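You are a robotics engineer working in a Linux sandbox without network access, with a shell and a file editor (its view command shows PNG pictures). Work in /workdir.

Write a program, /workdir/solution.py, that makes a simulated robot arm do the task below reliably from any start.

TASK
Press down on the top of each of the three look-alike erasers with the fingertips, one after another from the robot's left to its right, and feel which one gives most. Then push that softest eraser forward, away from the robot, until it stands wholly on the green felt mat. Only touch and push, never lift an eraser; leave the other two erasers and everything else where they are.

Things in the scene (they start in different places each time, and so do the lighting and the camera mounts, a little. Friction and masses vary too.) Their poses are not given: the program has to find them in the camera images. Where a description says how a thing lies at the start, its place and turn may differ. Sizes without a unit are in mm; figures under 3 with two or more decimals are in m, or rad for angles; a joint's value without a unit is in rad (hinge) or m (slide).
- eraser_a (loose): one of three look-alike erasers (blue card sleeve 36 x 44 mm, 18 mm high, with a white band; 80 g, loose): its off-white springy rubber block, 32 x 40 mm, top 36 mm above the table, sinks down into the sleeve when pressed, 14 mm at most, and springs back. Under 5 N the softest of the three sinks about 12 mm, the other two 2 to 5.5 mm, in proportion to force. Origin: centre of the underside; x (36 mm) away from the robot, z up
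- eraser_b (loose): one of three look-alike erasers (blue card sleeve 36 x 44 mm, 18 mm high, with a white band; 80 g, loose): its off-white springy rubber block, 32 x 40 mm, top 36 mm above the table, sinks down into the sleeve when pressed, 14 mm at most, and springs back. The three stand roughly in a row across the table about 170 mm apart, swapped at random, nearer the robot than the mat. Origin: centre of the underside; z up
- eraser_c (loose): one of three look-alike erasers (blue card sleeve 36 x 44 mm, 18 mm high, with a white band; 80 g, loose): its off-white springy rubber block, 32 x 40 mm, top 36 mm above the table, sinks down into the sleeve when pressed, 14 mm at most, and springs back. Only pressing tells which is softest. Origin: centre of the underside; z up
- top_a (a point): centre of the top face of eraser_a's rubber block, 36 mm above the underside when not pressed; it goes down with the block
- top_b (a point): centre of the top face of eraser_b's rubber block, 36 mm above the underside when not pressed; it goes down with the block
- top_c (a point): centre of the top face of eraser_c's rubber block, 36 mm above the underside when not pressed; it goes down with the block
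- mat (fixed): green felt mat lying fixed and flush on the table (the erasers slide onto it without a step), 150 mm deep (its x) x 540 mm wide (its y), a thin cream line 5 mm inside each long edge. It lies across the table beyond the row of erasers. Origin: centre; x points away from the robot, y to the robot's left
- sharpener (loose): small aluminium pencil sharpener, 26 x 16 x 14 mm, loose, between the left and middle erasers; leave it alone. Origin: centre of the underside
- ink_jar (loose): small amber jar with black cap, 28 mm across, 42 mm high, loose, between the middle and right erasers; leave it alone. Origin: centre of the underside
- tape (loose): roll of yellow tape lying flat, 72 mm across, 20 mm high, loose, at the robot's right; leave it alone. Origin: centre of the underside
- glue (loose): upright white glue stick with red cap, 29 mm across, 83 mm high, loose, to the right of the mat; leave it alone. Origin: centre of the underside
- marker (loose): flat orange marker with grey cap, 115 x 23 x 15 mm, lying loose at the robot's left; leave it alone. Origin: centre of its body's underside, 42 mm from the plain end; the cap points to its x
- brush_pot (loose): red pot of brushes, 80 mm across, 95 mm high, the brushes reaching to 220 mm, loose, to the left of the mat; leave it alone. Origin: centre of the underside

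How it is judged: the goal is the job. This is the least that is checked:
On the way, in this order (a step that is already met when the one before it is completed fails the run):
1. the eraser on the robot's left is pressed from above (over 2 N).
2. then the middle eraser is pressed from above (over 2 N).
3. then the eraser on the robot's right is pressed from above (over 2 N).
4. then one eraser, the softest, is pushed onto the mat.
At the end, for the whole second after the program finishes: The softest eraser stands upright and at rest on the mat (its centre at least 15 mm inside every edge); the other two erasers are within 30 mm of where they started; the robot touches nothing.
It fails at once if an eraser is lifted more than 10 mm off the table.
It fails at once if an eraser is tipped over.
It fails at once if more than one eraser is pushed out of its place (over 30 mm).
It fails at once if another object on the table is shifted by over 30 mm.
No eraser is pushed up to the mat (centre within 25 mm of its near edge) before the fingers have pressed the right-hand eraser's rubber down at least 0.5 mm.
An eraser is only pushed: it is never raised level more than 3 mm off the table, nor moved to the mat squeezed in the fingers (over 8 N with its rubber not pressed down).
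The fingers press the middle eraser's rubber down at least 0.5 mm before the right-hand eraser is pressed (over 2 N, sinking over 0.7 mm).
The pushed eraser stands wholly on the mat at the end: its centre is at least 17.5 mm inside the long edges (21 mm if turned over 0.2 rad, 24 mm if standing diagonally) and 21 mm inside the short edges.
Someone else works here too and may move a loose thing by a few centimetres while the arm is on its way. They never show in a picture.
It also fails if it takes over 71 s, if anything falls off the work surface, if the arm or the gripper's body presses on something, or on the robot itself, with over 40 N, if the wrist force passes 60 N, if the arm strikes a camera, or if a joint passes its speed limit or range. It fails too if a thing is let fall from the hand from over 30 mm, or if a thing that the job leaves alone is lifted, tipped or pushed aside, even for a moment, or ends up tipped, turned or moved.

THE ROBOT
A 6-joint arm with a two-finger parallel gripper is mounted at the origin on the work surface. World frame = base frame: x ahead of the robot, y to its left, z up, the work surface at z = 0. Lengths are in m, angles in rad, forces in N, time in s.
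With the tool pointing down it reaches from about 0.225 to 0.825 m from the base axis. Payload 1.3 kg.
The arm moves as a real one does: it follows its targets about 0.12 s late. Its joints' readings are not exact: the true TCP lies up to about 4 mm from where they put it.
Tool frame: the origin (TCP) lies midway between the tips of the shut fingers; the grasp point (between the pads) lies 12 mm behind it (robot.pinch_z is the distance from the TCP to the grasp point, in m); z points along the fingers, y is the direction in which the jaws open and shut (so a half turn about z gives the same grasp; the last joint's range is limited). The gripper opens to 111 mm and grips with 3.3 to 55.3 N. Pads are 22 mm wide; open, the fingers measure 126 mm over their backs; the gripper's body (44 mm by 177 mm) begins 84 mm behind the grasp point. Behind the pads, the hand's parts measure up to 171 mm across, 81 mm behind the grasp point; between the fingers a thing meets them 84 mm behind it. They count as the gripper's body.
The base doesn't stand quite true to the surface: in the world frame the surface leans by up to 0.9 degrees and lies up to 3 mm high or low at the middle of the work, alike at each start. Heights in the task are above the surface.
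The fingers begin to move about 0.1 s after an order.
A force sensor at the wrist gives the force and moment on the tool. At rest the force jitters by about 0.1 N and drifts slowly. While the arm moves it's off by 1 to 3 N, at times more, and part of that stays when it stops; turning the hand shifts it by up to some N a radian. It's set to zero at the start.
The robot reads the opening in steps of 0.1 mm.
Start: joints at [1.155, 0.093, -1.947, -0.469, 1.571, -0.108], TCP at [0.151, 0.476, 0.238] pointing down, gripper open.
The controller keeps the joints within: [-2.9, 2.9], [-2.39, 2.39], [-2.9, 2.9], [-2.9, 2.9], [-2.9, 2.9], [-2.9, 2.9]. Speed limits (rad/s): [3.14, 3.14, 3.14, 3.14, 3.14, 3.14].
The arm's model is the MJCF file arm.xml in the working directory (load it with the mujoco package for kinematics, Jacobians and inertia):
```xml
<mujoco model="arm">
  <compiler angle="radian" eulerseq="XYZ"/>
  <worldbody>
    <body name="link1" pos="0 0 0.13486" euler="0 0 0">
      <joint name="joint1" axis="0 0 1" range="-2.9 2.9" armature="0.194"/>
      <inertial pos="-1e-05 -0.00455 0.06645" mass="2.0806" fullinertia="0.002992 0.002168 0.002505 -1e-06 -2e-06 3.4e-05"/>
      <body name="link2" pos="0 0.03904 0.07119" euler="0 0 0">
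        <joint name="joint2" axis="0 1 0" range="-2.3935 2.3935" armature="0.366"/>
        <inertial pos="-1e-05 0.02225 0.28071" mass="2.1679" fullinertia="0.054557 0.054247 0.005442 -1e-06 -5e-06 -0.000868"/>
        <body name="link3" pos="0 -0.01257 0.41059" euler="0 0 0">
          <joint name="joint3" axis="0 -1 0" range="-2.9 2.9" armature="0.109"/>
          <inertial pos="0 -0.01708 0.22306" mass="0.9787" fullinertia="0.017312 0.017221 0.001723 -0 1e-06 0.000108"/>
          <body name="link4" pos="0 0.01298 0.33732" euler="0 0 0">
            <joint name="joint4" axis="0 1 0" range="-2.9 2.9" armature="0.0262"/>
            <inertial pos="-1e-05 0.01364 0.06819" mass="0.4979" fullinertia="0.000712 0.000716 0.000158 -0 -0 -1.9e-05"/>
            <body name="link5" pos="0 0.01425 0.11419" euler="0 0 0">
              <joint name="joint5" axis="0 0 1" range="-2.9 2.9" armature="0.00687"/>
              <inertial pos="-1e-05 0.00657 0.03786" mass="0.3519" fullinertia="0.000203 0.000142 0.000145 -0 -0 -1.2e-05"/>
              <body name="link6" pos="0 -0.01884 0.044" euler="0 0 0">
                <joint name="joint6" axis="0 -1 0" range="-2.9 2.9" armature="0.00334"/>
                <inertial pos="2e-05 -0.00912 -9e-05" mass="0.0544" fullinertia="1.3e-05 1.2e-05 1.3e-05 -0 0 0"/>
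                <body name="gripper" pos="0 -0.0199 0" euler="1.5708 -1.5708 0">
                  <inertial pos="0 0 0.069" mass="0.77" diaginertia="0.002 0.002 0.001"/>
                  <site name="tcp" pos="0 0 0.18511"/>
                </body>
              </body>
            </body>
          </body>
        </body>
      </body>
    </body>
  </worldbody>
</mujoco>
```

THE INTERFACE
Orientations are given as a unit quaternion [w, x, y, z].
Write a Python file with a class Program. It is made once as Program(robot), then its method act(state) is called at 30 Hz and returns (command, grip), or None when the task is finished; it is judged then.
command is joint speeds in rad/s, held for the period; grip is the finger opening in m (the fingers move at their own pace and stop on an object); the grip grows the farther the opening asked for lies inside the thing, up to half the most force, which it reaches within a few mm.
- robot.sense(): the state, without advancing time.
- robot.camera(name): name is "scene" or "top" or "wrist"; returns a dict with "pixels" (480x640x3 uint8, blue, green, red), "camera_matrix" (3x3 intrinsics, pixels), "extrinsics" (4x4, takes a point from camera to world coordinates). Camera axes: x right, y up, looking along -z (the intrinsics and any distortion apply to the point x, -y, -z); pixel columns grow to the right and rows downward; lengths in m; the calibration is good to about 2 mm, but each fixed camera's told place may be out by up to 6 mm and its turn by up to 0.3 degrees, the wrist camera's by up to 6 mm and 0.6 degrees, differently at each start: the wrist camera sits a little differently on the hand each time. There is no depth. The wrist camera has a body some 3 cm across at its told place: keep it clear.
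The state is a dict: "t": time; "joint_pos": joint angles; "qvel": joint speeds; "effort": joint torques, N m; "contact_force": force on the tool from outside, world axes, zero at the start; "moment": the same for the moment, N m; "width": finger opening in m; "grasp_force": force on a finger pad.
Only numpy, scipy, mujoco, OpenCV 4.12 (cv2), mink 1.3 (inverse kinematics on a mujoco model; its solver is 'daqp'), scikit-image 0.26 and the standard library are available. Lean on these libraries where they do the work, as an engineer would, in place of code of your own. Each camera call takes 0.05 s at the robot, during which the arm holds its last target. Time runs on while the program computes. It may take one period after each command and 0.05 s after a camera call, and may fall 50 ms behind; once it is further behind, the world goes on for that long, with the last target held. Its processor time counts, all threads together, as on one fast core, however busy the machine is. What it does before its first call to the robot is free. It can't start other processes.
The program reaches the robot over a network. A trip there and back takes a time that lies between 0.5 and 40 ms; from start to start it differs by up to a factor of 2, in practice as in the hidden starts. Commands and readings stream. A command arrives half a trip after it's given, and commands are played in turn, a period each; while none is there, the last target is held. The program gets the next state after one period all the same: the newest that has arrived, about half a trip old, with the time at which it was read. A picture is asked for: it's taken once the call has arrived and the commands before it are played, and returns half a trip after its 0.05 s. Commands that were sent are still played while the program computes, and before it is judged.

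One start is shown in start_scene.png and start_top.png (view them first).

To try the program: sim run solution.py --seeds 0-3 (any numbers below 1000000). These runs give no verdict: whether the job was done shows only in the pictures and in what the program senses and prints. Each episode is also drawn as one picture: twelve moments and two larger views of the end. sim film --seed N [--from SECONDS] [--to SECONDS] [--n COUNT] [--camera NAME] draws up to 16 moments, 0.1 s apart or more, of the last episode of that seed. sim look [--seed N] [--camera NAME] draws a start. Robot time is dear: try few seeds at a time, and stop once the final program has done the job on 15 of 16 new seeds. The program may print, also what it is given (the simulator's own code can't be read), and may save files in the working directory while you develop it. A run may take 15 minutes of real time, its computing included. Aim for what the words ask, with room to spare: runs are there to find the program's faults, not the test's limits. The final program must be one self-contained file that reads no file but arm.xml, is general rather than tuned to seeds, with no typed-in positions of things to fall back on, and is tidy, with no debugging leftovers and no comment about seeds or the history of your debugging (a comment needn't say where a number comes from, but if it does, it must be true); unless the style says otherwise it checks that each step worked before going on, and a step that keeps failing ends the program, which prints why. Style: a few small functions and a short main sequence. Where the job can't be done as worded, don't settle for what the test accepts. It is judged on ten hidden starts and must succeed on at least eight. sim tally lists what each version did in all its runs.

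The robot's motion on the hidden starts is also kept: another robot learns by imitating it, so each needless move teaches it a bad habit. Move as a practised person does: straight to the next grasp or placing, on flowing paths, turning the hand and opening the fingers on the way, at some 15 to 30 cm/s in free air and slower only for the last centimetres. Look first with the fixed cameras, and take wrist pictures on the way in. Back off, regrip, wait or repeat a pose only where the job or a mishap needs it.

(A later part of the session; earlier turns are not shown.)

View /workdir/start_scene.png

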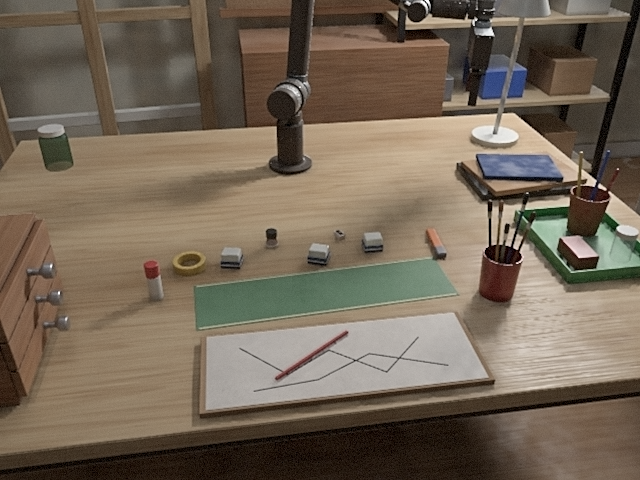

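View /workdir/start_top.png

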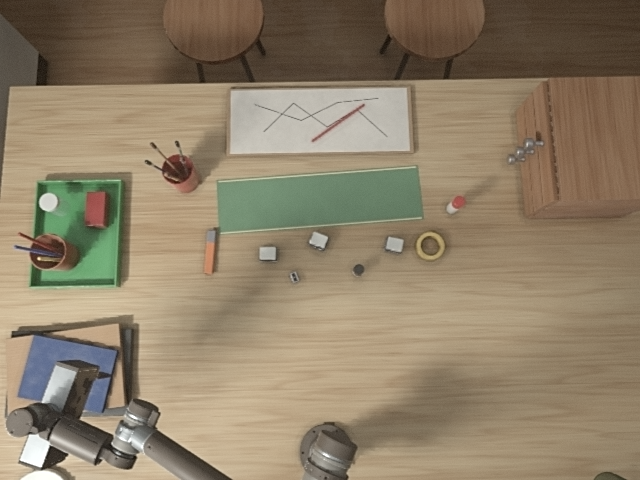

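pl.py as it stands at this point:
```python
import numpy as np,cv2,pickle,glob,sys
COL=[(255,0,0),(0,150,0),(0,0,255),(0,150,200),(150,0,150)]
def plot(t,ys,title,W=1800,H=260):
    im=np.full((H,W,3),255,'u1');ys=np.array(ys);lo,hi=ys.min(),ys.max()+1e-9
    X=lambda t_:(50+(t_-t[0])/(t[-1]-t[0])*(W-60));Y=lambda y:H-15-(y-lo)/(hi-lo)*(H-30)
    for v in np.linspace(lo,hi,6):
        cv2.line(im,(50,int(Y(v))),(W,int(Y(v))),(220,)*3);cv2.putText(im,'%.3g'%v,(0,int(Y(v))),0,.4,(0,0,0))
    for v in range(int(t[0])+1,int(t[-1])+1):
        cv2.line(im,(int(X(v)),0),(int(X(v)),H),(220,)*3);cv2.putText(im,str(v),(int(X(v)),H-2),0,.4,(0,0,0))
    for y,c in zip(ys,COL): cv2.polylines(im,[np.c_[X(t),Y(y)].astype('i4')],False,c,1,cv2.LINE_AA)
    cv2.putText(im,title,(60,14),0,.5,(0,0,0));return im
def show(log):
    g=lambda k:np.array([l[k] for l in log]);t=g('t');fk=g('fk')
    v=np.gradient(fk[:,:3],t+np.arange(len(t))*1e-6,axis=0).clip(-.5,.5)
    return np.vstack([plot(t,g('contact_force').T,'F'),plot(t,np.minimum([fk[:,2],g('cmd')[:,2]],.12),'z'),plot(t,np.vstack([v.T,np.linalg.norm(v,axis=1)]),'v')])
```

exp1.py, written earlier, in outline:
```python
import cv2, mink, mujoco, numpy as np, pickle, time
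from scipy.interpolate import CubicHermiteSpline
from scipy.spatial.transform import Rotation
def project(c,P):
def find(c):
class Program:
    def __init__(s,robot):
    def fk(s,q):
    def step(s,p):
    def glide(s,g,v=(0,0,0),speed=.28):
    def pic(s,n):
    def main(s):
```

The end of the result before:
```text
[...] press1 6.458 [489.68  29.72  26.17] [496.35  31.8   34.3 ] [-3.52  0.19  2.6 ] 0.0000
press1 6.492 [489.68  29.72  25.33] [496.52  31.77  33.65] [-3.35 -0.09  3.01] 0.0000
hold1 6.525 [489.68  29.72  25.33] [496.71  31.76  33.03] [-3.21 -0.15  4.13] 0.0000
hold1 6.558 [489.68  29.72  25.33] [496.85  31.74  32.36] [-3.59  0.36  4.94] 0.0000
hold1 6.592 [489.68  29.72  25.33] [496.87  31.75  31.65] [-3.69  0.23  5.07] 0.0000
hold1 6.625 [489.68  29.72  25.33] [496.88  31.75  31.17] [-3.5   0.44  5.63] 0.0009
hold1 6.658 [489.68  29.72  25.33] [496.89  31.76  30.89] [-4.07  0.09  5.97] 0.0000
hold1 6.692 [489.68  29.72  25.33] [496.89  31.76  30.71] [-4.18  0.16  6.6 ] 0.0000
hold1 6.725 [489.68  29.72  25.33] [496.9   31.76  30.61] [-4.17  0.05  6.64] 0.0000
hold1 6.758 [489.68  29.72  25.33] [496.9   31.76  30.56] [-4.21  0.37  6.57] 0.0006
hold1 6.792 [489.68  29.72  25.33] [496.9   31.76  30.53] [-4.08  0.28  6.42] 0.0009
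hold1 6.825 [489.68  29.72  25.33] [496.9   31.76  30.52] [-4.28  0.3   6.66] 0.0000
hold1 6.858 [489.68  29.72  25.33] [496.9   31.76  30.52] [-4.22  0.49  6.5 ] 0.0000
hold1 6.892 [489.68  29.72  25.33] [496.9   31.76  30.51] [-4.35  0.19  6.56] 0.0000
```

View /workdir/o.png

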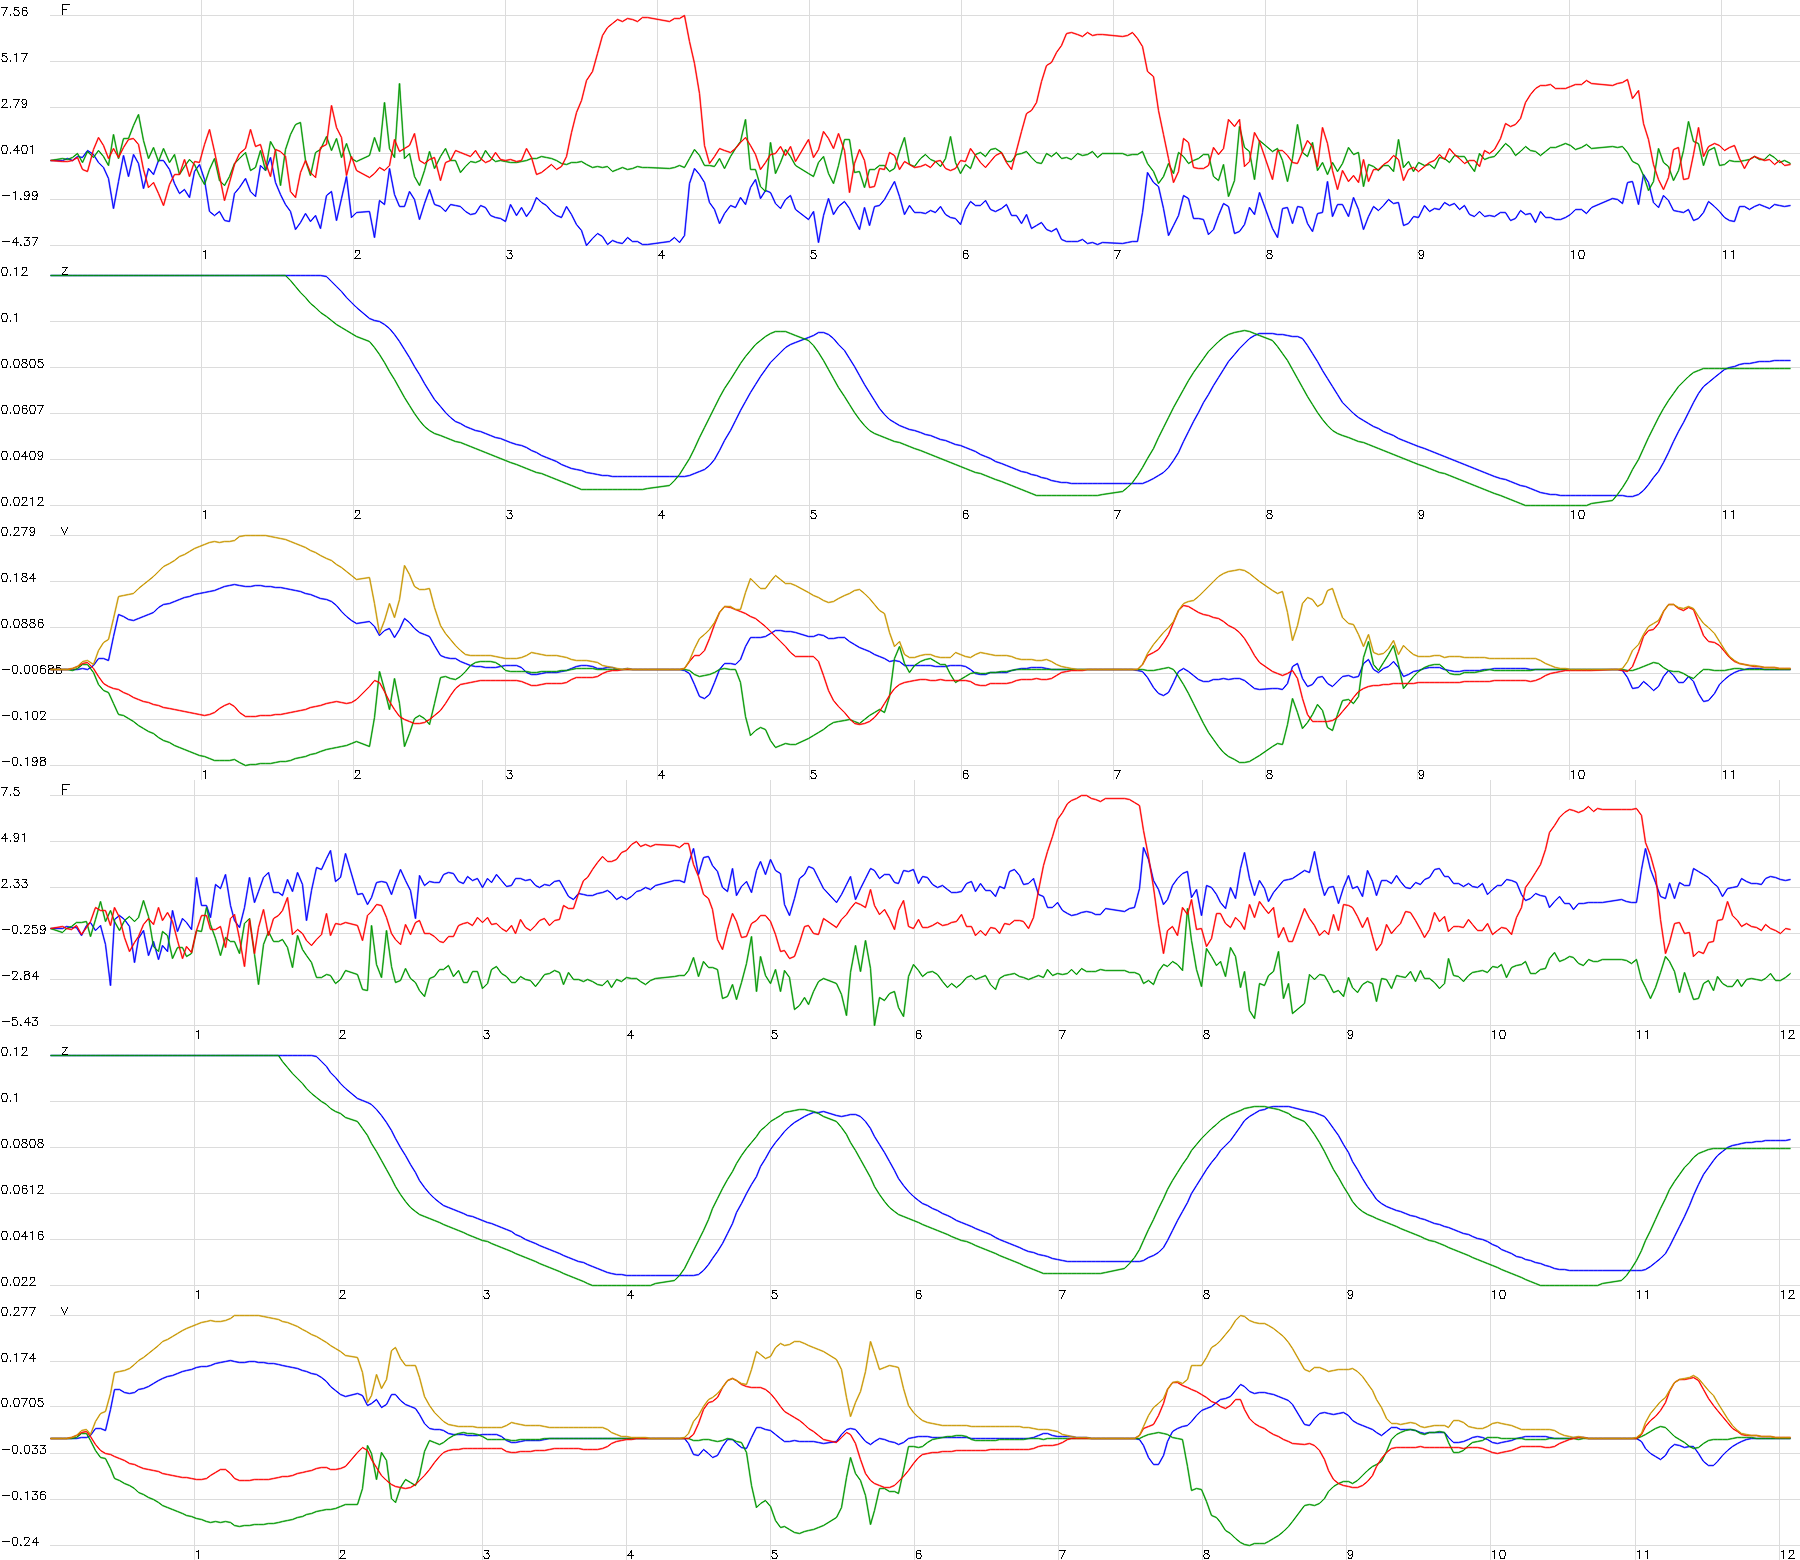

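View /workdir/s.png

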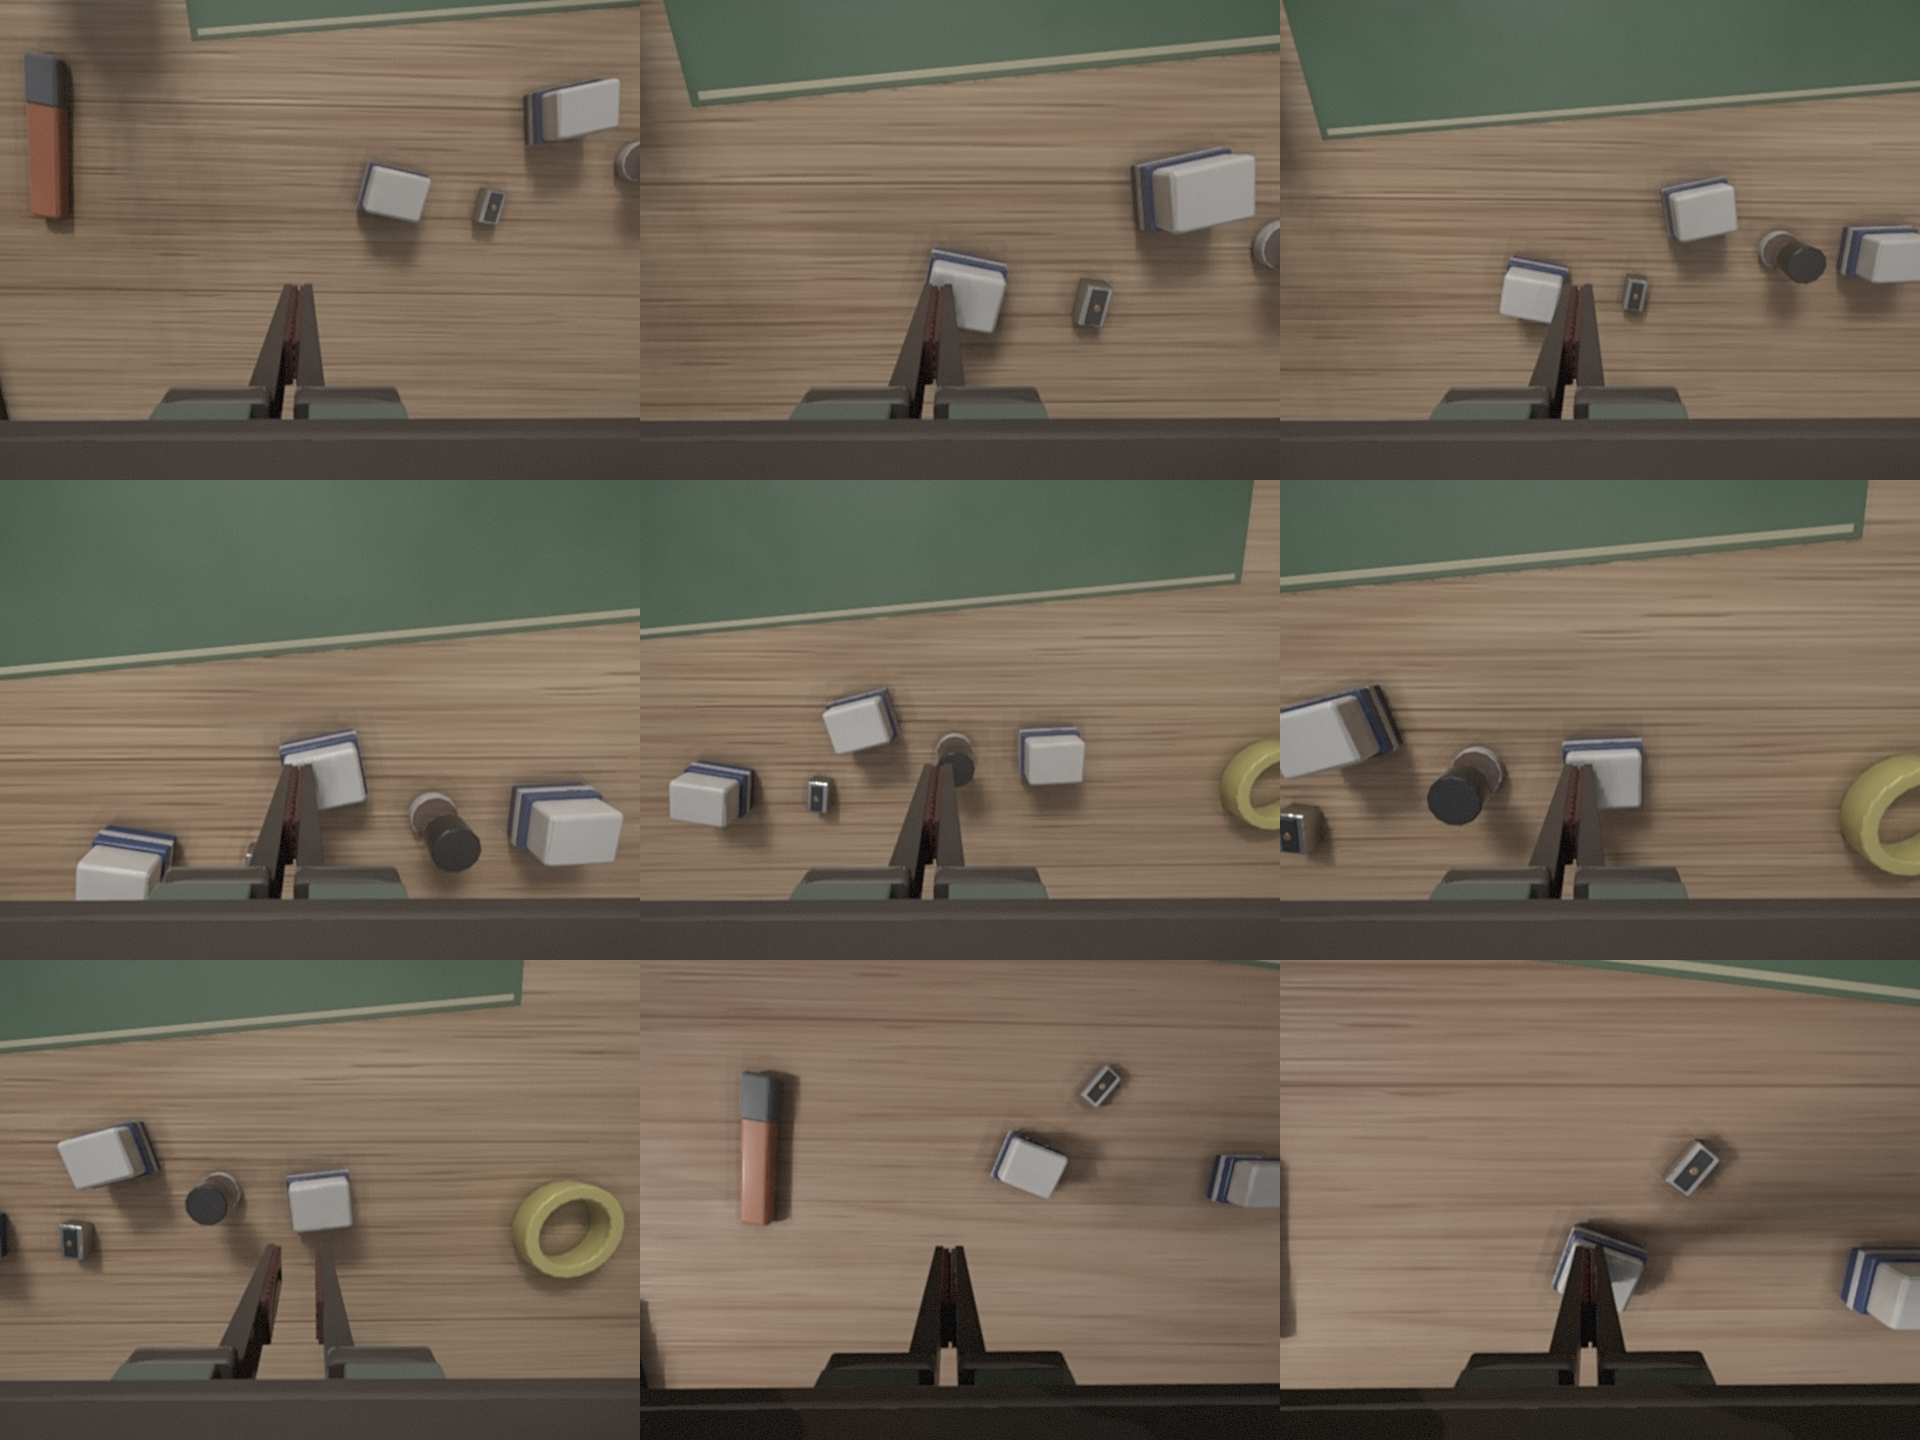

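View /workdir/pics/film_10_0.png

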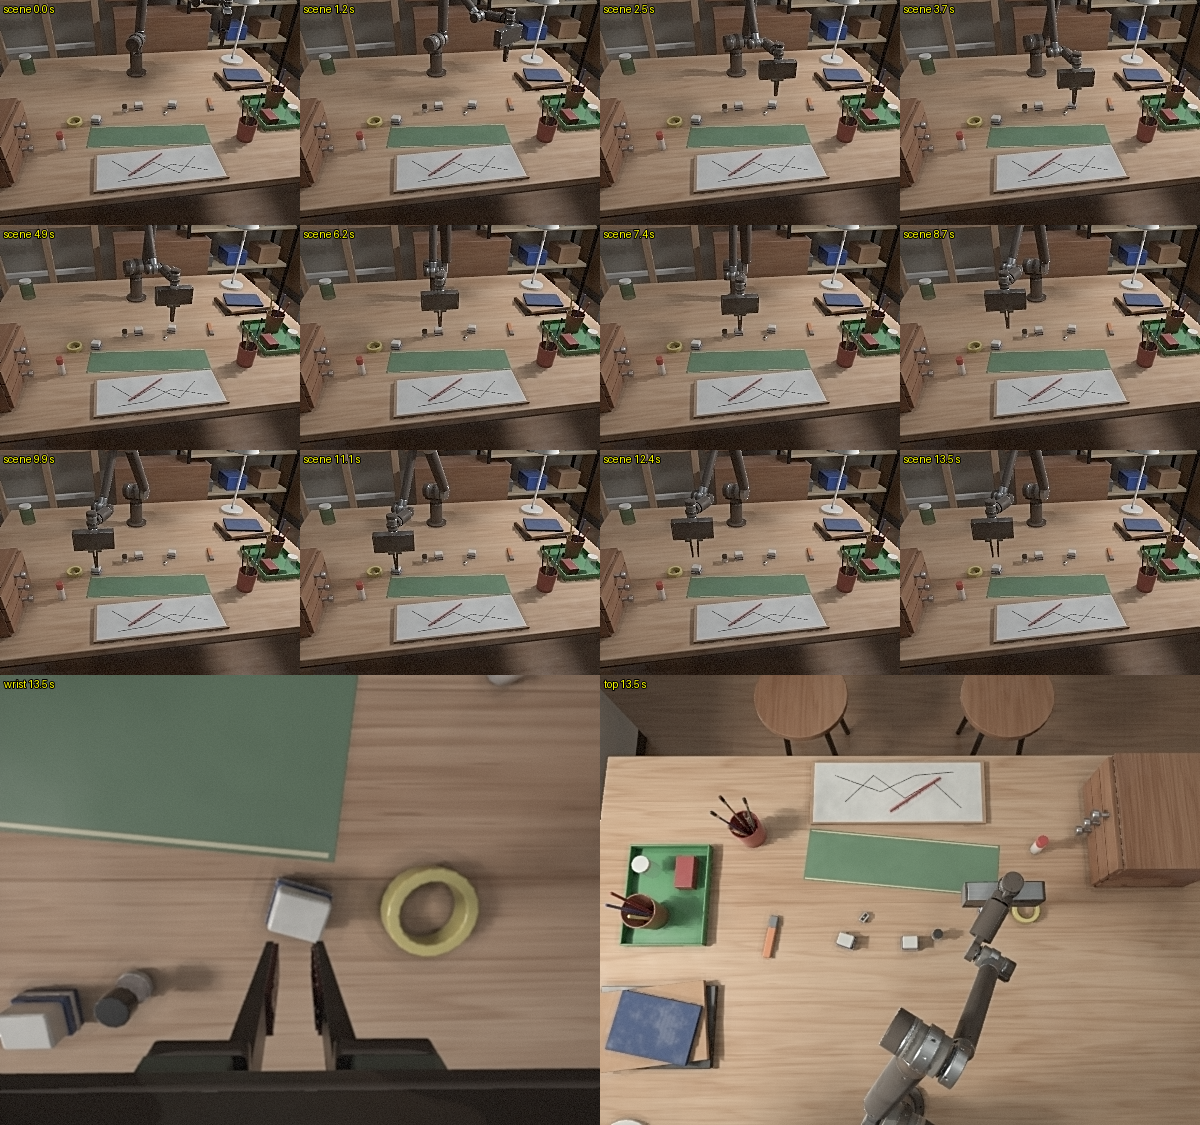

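```bash
cd /workdir; python - <<'E'
from pl import *
import exp1
from exp1 import *
np.set_printoptions(precision=2,suppress=True,linewidth=150)
L=[pickle.load(open(f,'rb')) for f in sorted(glob.glob('data/exp*'))]
out=[]
for log,pics in L:
    P=Program(None);P.cfg.update(log[0]['joint_pos']);P.p=P.fk(log[0]['joint_pos']);Q=[]
    for l in log: P.step(l['cmd']);Q.append(P.cfg.q.copy())
    Q=np.array(Q);t=np.array([l['t'] for l in log]);q=np.array([l['joint_pos'] for l in log]);fk=np.array([l['fk'] for l in log]);cmd=np.array([l['cmd'] for l in log])
    for lag in (.12,.15,.17,.19,.21):
        e=q-np.array([np.interp(t-lag,t,Q[:,j]) for j in range(6)]).T
        print(lag,e.std(0)*1e3,e.mean(0)*1e3)
    lag=.17
    e=q-np.array([np.interp(t-lag,t,Q[:,j]) for j in range(6)]).T
    out.append(plot(t,e.T[:5]*1e3,'joint err'))
    e=fk-np.array([np.interp(t-lag,t,cmd[:,j]) for j in range(6)]).T
    out.append(plot(t,e.T[:3]*1e3,'xyz err'))
    out.append(plot(t,np.array([l['qvel'] for l in log]).T[:4],'qvel'))
cv2.imwrite('o.png',np.vstack(out))
# finger shape from the open hand
d=pickle.load(open(sorted(glob.glob('data/cap*'))[0],'rb'));c=d['wrist']
p=P.fk(d['state']['joint_pos']);T=np.eye(4);T[:3,:3]=P.d.site_xmat[0].reshape(3,3);T[:3,3]=p[:3]
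ims=[]
for y in(-.0555-.003,.0555-.003):
    Z,X=np.meshgrid(np.arange(-.08,.02,.0002),np.arange(-.03,.03,.0002),indexing='ij')
    W=np.dstack([X,X*0-y*-1,Z])@T[:3,:3].T+T[:3,3]
    im=cv2.remap(c['pixels'],project(c,W).astype('f4'),None,cv2.INTER_CUBIC);im=cv2.convertScaleAbs(im,alpha=1.7)
    for i in range(0,500,50):im[i,::4]=255
    for i in range(0,300,50):im[::4,i]=255
    ims.append(im)
cv2.imwrite('s.png',cv2.resize(np.hstack(ims),None,fx=1.6,fy=1.6))
E
```

View /workdir/o.png

View /workdir/s.png

```text
0.12 [ 7.44 10.45  5.61  8.6   3.03  5.74] [ 9.17 -0.15  6.63 -8.09  1.17  1.34]
0.15 [3.31 5.76 3.74 3.31 3.03 1.79] [ 5.17  0.41  5.61 -9.71  1.17  0.76]
0.17 [4.05 3.84 3.7  4.29 3.03 3.5 ] [  2.48   0.78   4.93 -10.79   1.17   0.35]
0.19 [7.05 4.68 4.74 8.03 3.04 6.64] [ -0.17   1.16   4.25 -11.88   1.17  -0.03]
0.21 [10.53  7.39  6.35 12.22  3.04  9.94] [ -2.84   1.54   3.57 -12.97   1.18  -0.42]
0.12 [ 8.6  10.12  7.72  8.81  2.76  6.36] [10.41 -0.56  5.45 -8.43  1.48  1.96]
0.15 [3.99 5.52 4.15 3.36 2.77 2.19] [ 6.14  0.36  5.23 -9.61  1.48  0.92]
0.17 [3.84 3.99 3.68 4.36 2.77 3.75] [  3.28   0.98   5.09 -10.39   1.49   0.22]
0.19 [6.6  5.25 5.41 8.22 2.77 7.03] [  0.45   1.59   4.94 -11.18   1.49  -0.47]
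0.21 [10.11  8.1   8.04 12.53  2.77 10.53] [ -2.4    2.2    4.8  -11.97   1.49  -1.16]
```

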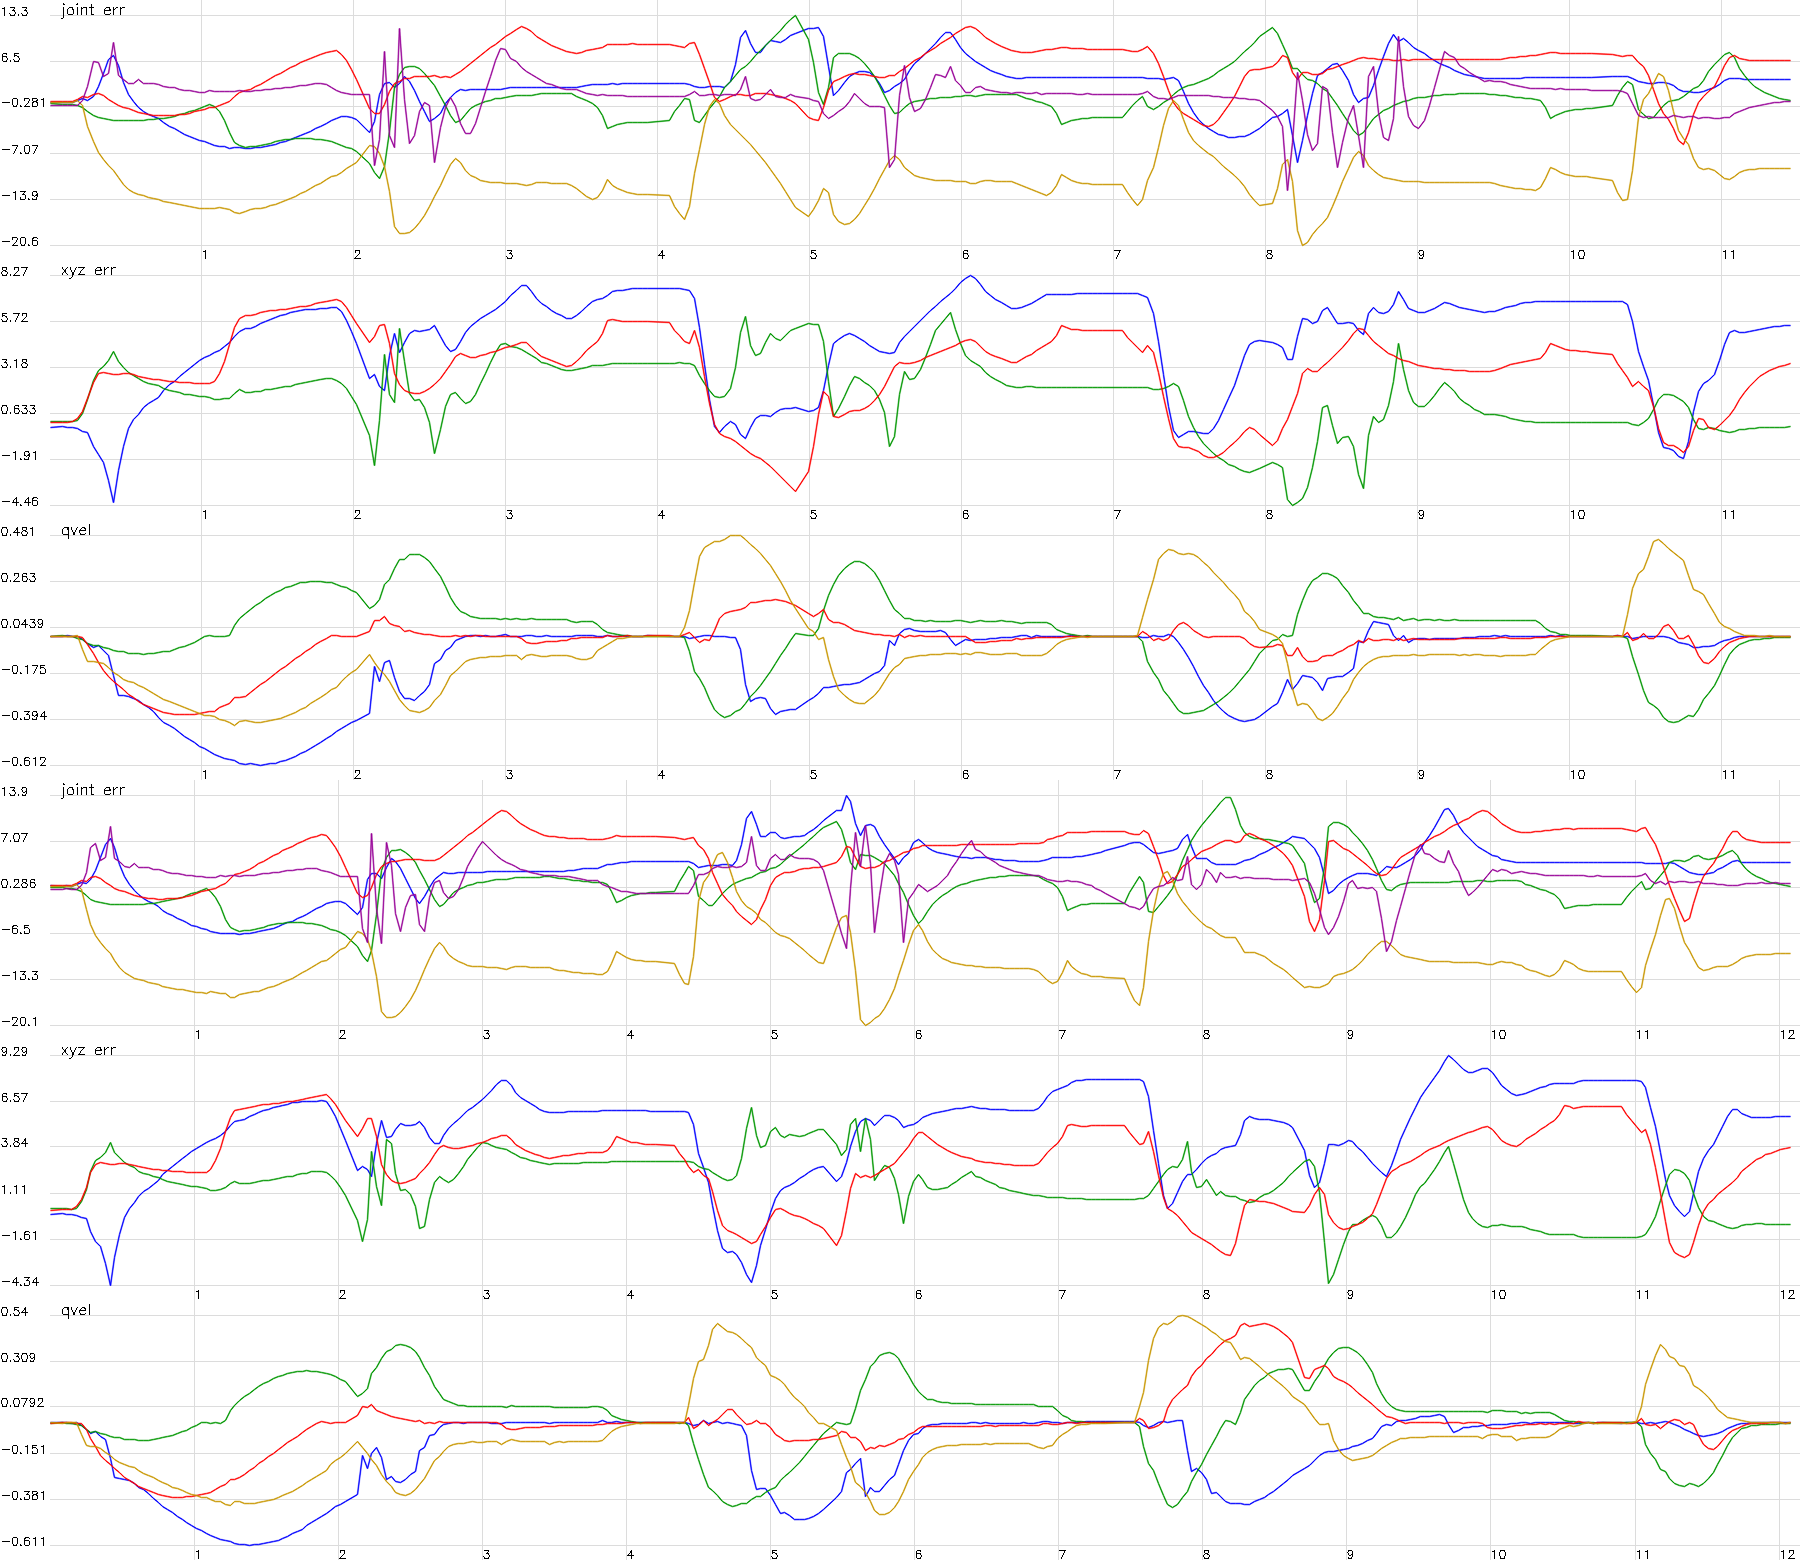

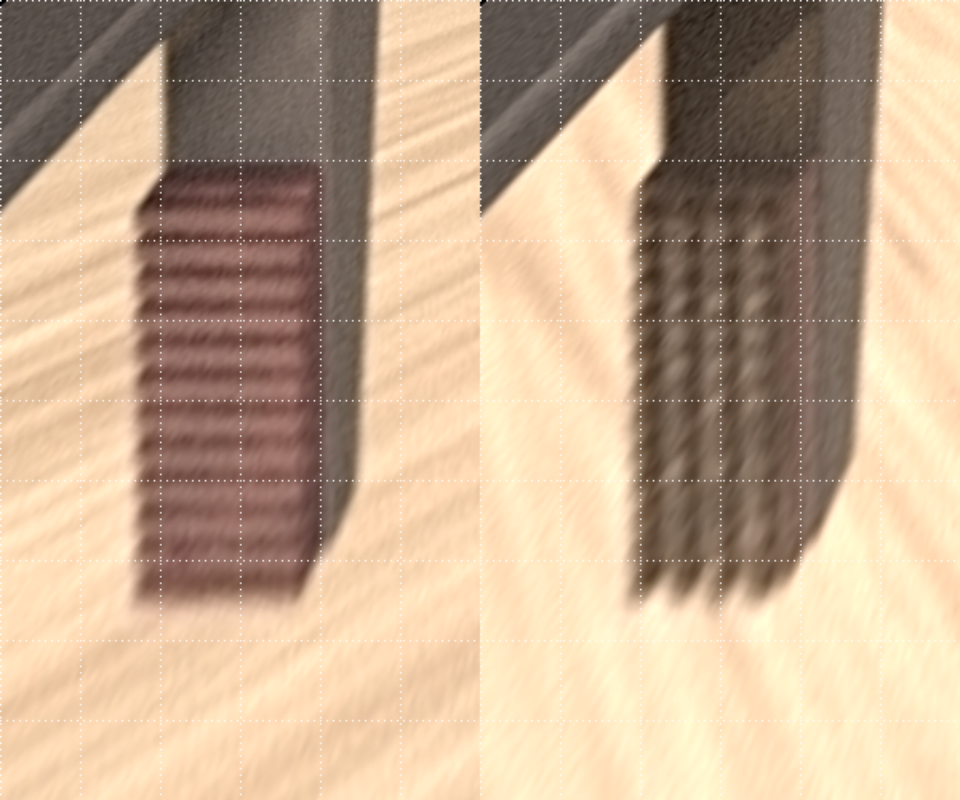

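```bash
cd /workdir; python - <<'E'
from pl import *
L=[pickle.load(open(f,'rb')) for f in sorted(glob.glob('data/exp*'))]
w=[p[3]['pixels'] for l in L for p in l[1] if p[0]=='wrist' and p[2][:2] in('go','en')]
out=[]
for im in [w[i] for i in (0,2,3,4,6,7)]:
    o=np.log(cv2.GaussianBlur(im[60:380].astype('f4'),(0,0),1.2)+4)
    u=o[...,0]-o[...,2];v=o[...,1]-o[...,2]
    print(np.median(u),np.median(v))
    u-=np.median(u);v-=np.median(v)
    g=lambda a:np.dstack([np.clip(128+a*400,0,255)]*3).astype('u1')
    out.append(np.hstack([im[60:380],g(u),g(v-.4*u)]))
cv2.imwrite('o.png',np.vstack(out))
D=[pickle.load(open(f,'rb')) for f in sorted(glob.glob('data/cap*'))]
cv2.imwrite('s.png',np.vstack([np.hstack([cv2.resize(d['wrist']['pixels'][240:340,130:470],None,fx=2.5,fy=2.5) for d in D[i:i+2]]) for i in range(0,8,2)]))
for log,_ in L:
  for k in range(3):
    s=[l for l in log if l['tag'] in('press%d'%k,'hold%d'%k)][3:-5]
    z=np.array([l['fk'][2] for l in s]);F=np.array([l['contact_force'][2] for l in s])
    r=[]
    for z0 in np.arange(z.min()+.0005,.046,.0002):
        c,res,*_=np.linalg.lstsq(np.c_[z*0+1,np.maximum(z0-z,0)],F,rcond=None);r.append((res[0],z0,*c))
    b=min(r);print(k,'rms %.2f z0 %.1f zero %.2f give %.1f'%(np.sqrt(b[0]/len(z)),b[1]*1e3,b[2],5e3/b[3]))
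E
```

View /workdir/o.png

View /workdir/s.png

```text
-0.34021425 -0.15628076
-0.33034277 -0.14864612
-0.3393097 -0.15372682
-0.3166418 -0.16220117
-0.31645823 -0.16070223
-0.32315803 -0.16422772
0 rms 0.32 z0 37.9 zero 0.03 give 3.1
1 rms 0.28 z0 37.1 zero -0.10 give 5.0
2 rms 0.38 z0 36.1 zero -0.18 give 12.3
0 rms 0.35 z0 36.9 zero 0.08 give 12.4
1 rms 0.27 z0 36.2 zero 0.14 give 2.9
2 rms 0.33 z0 34.8 zero 0.15 give 5.1
```

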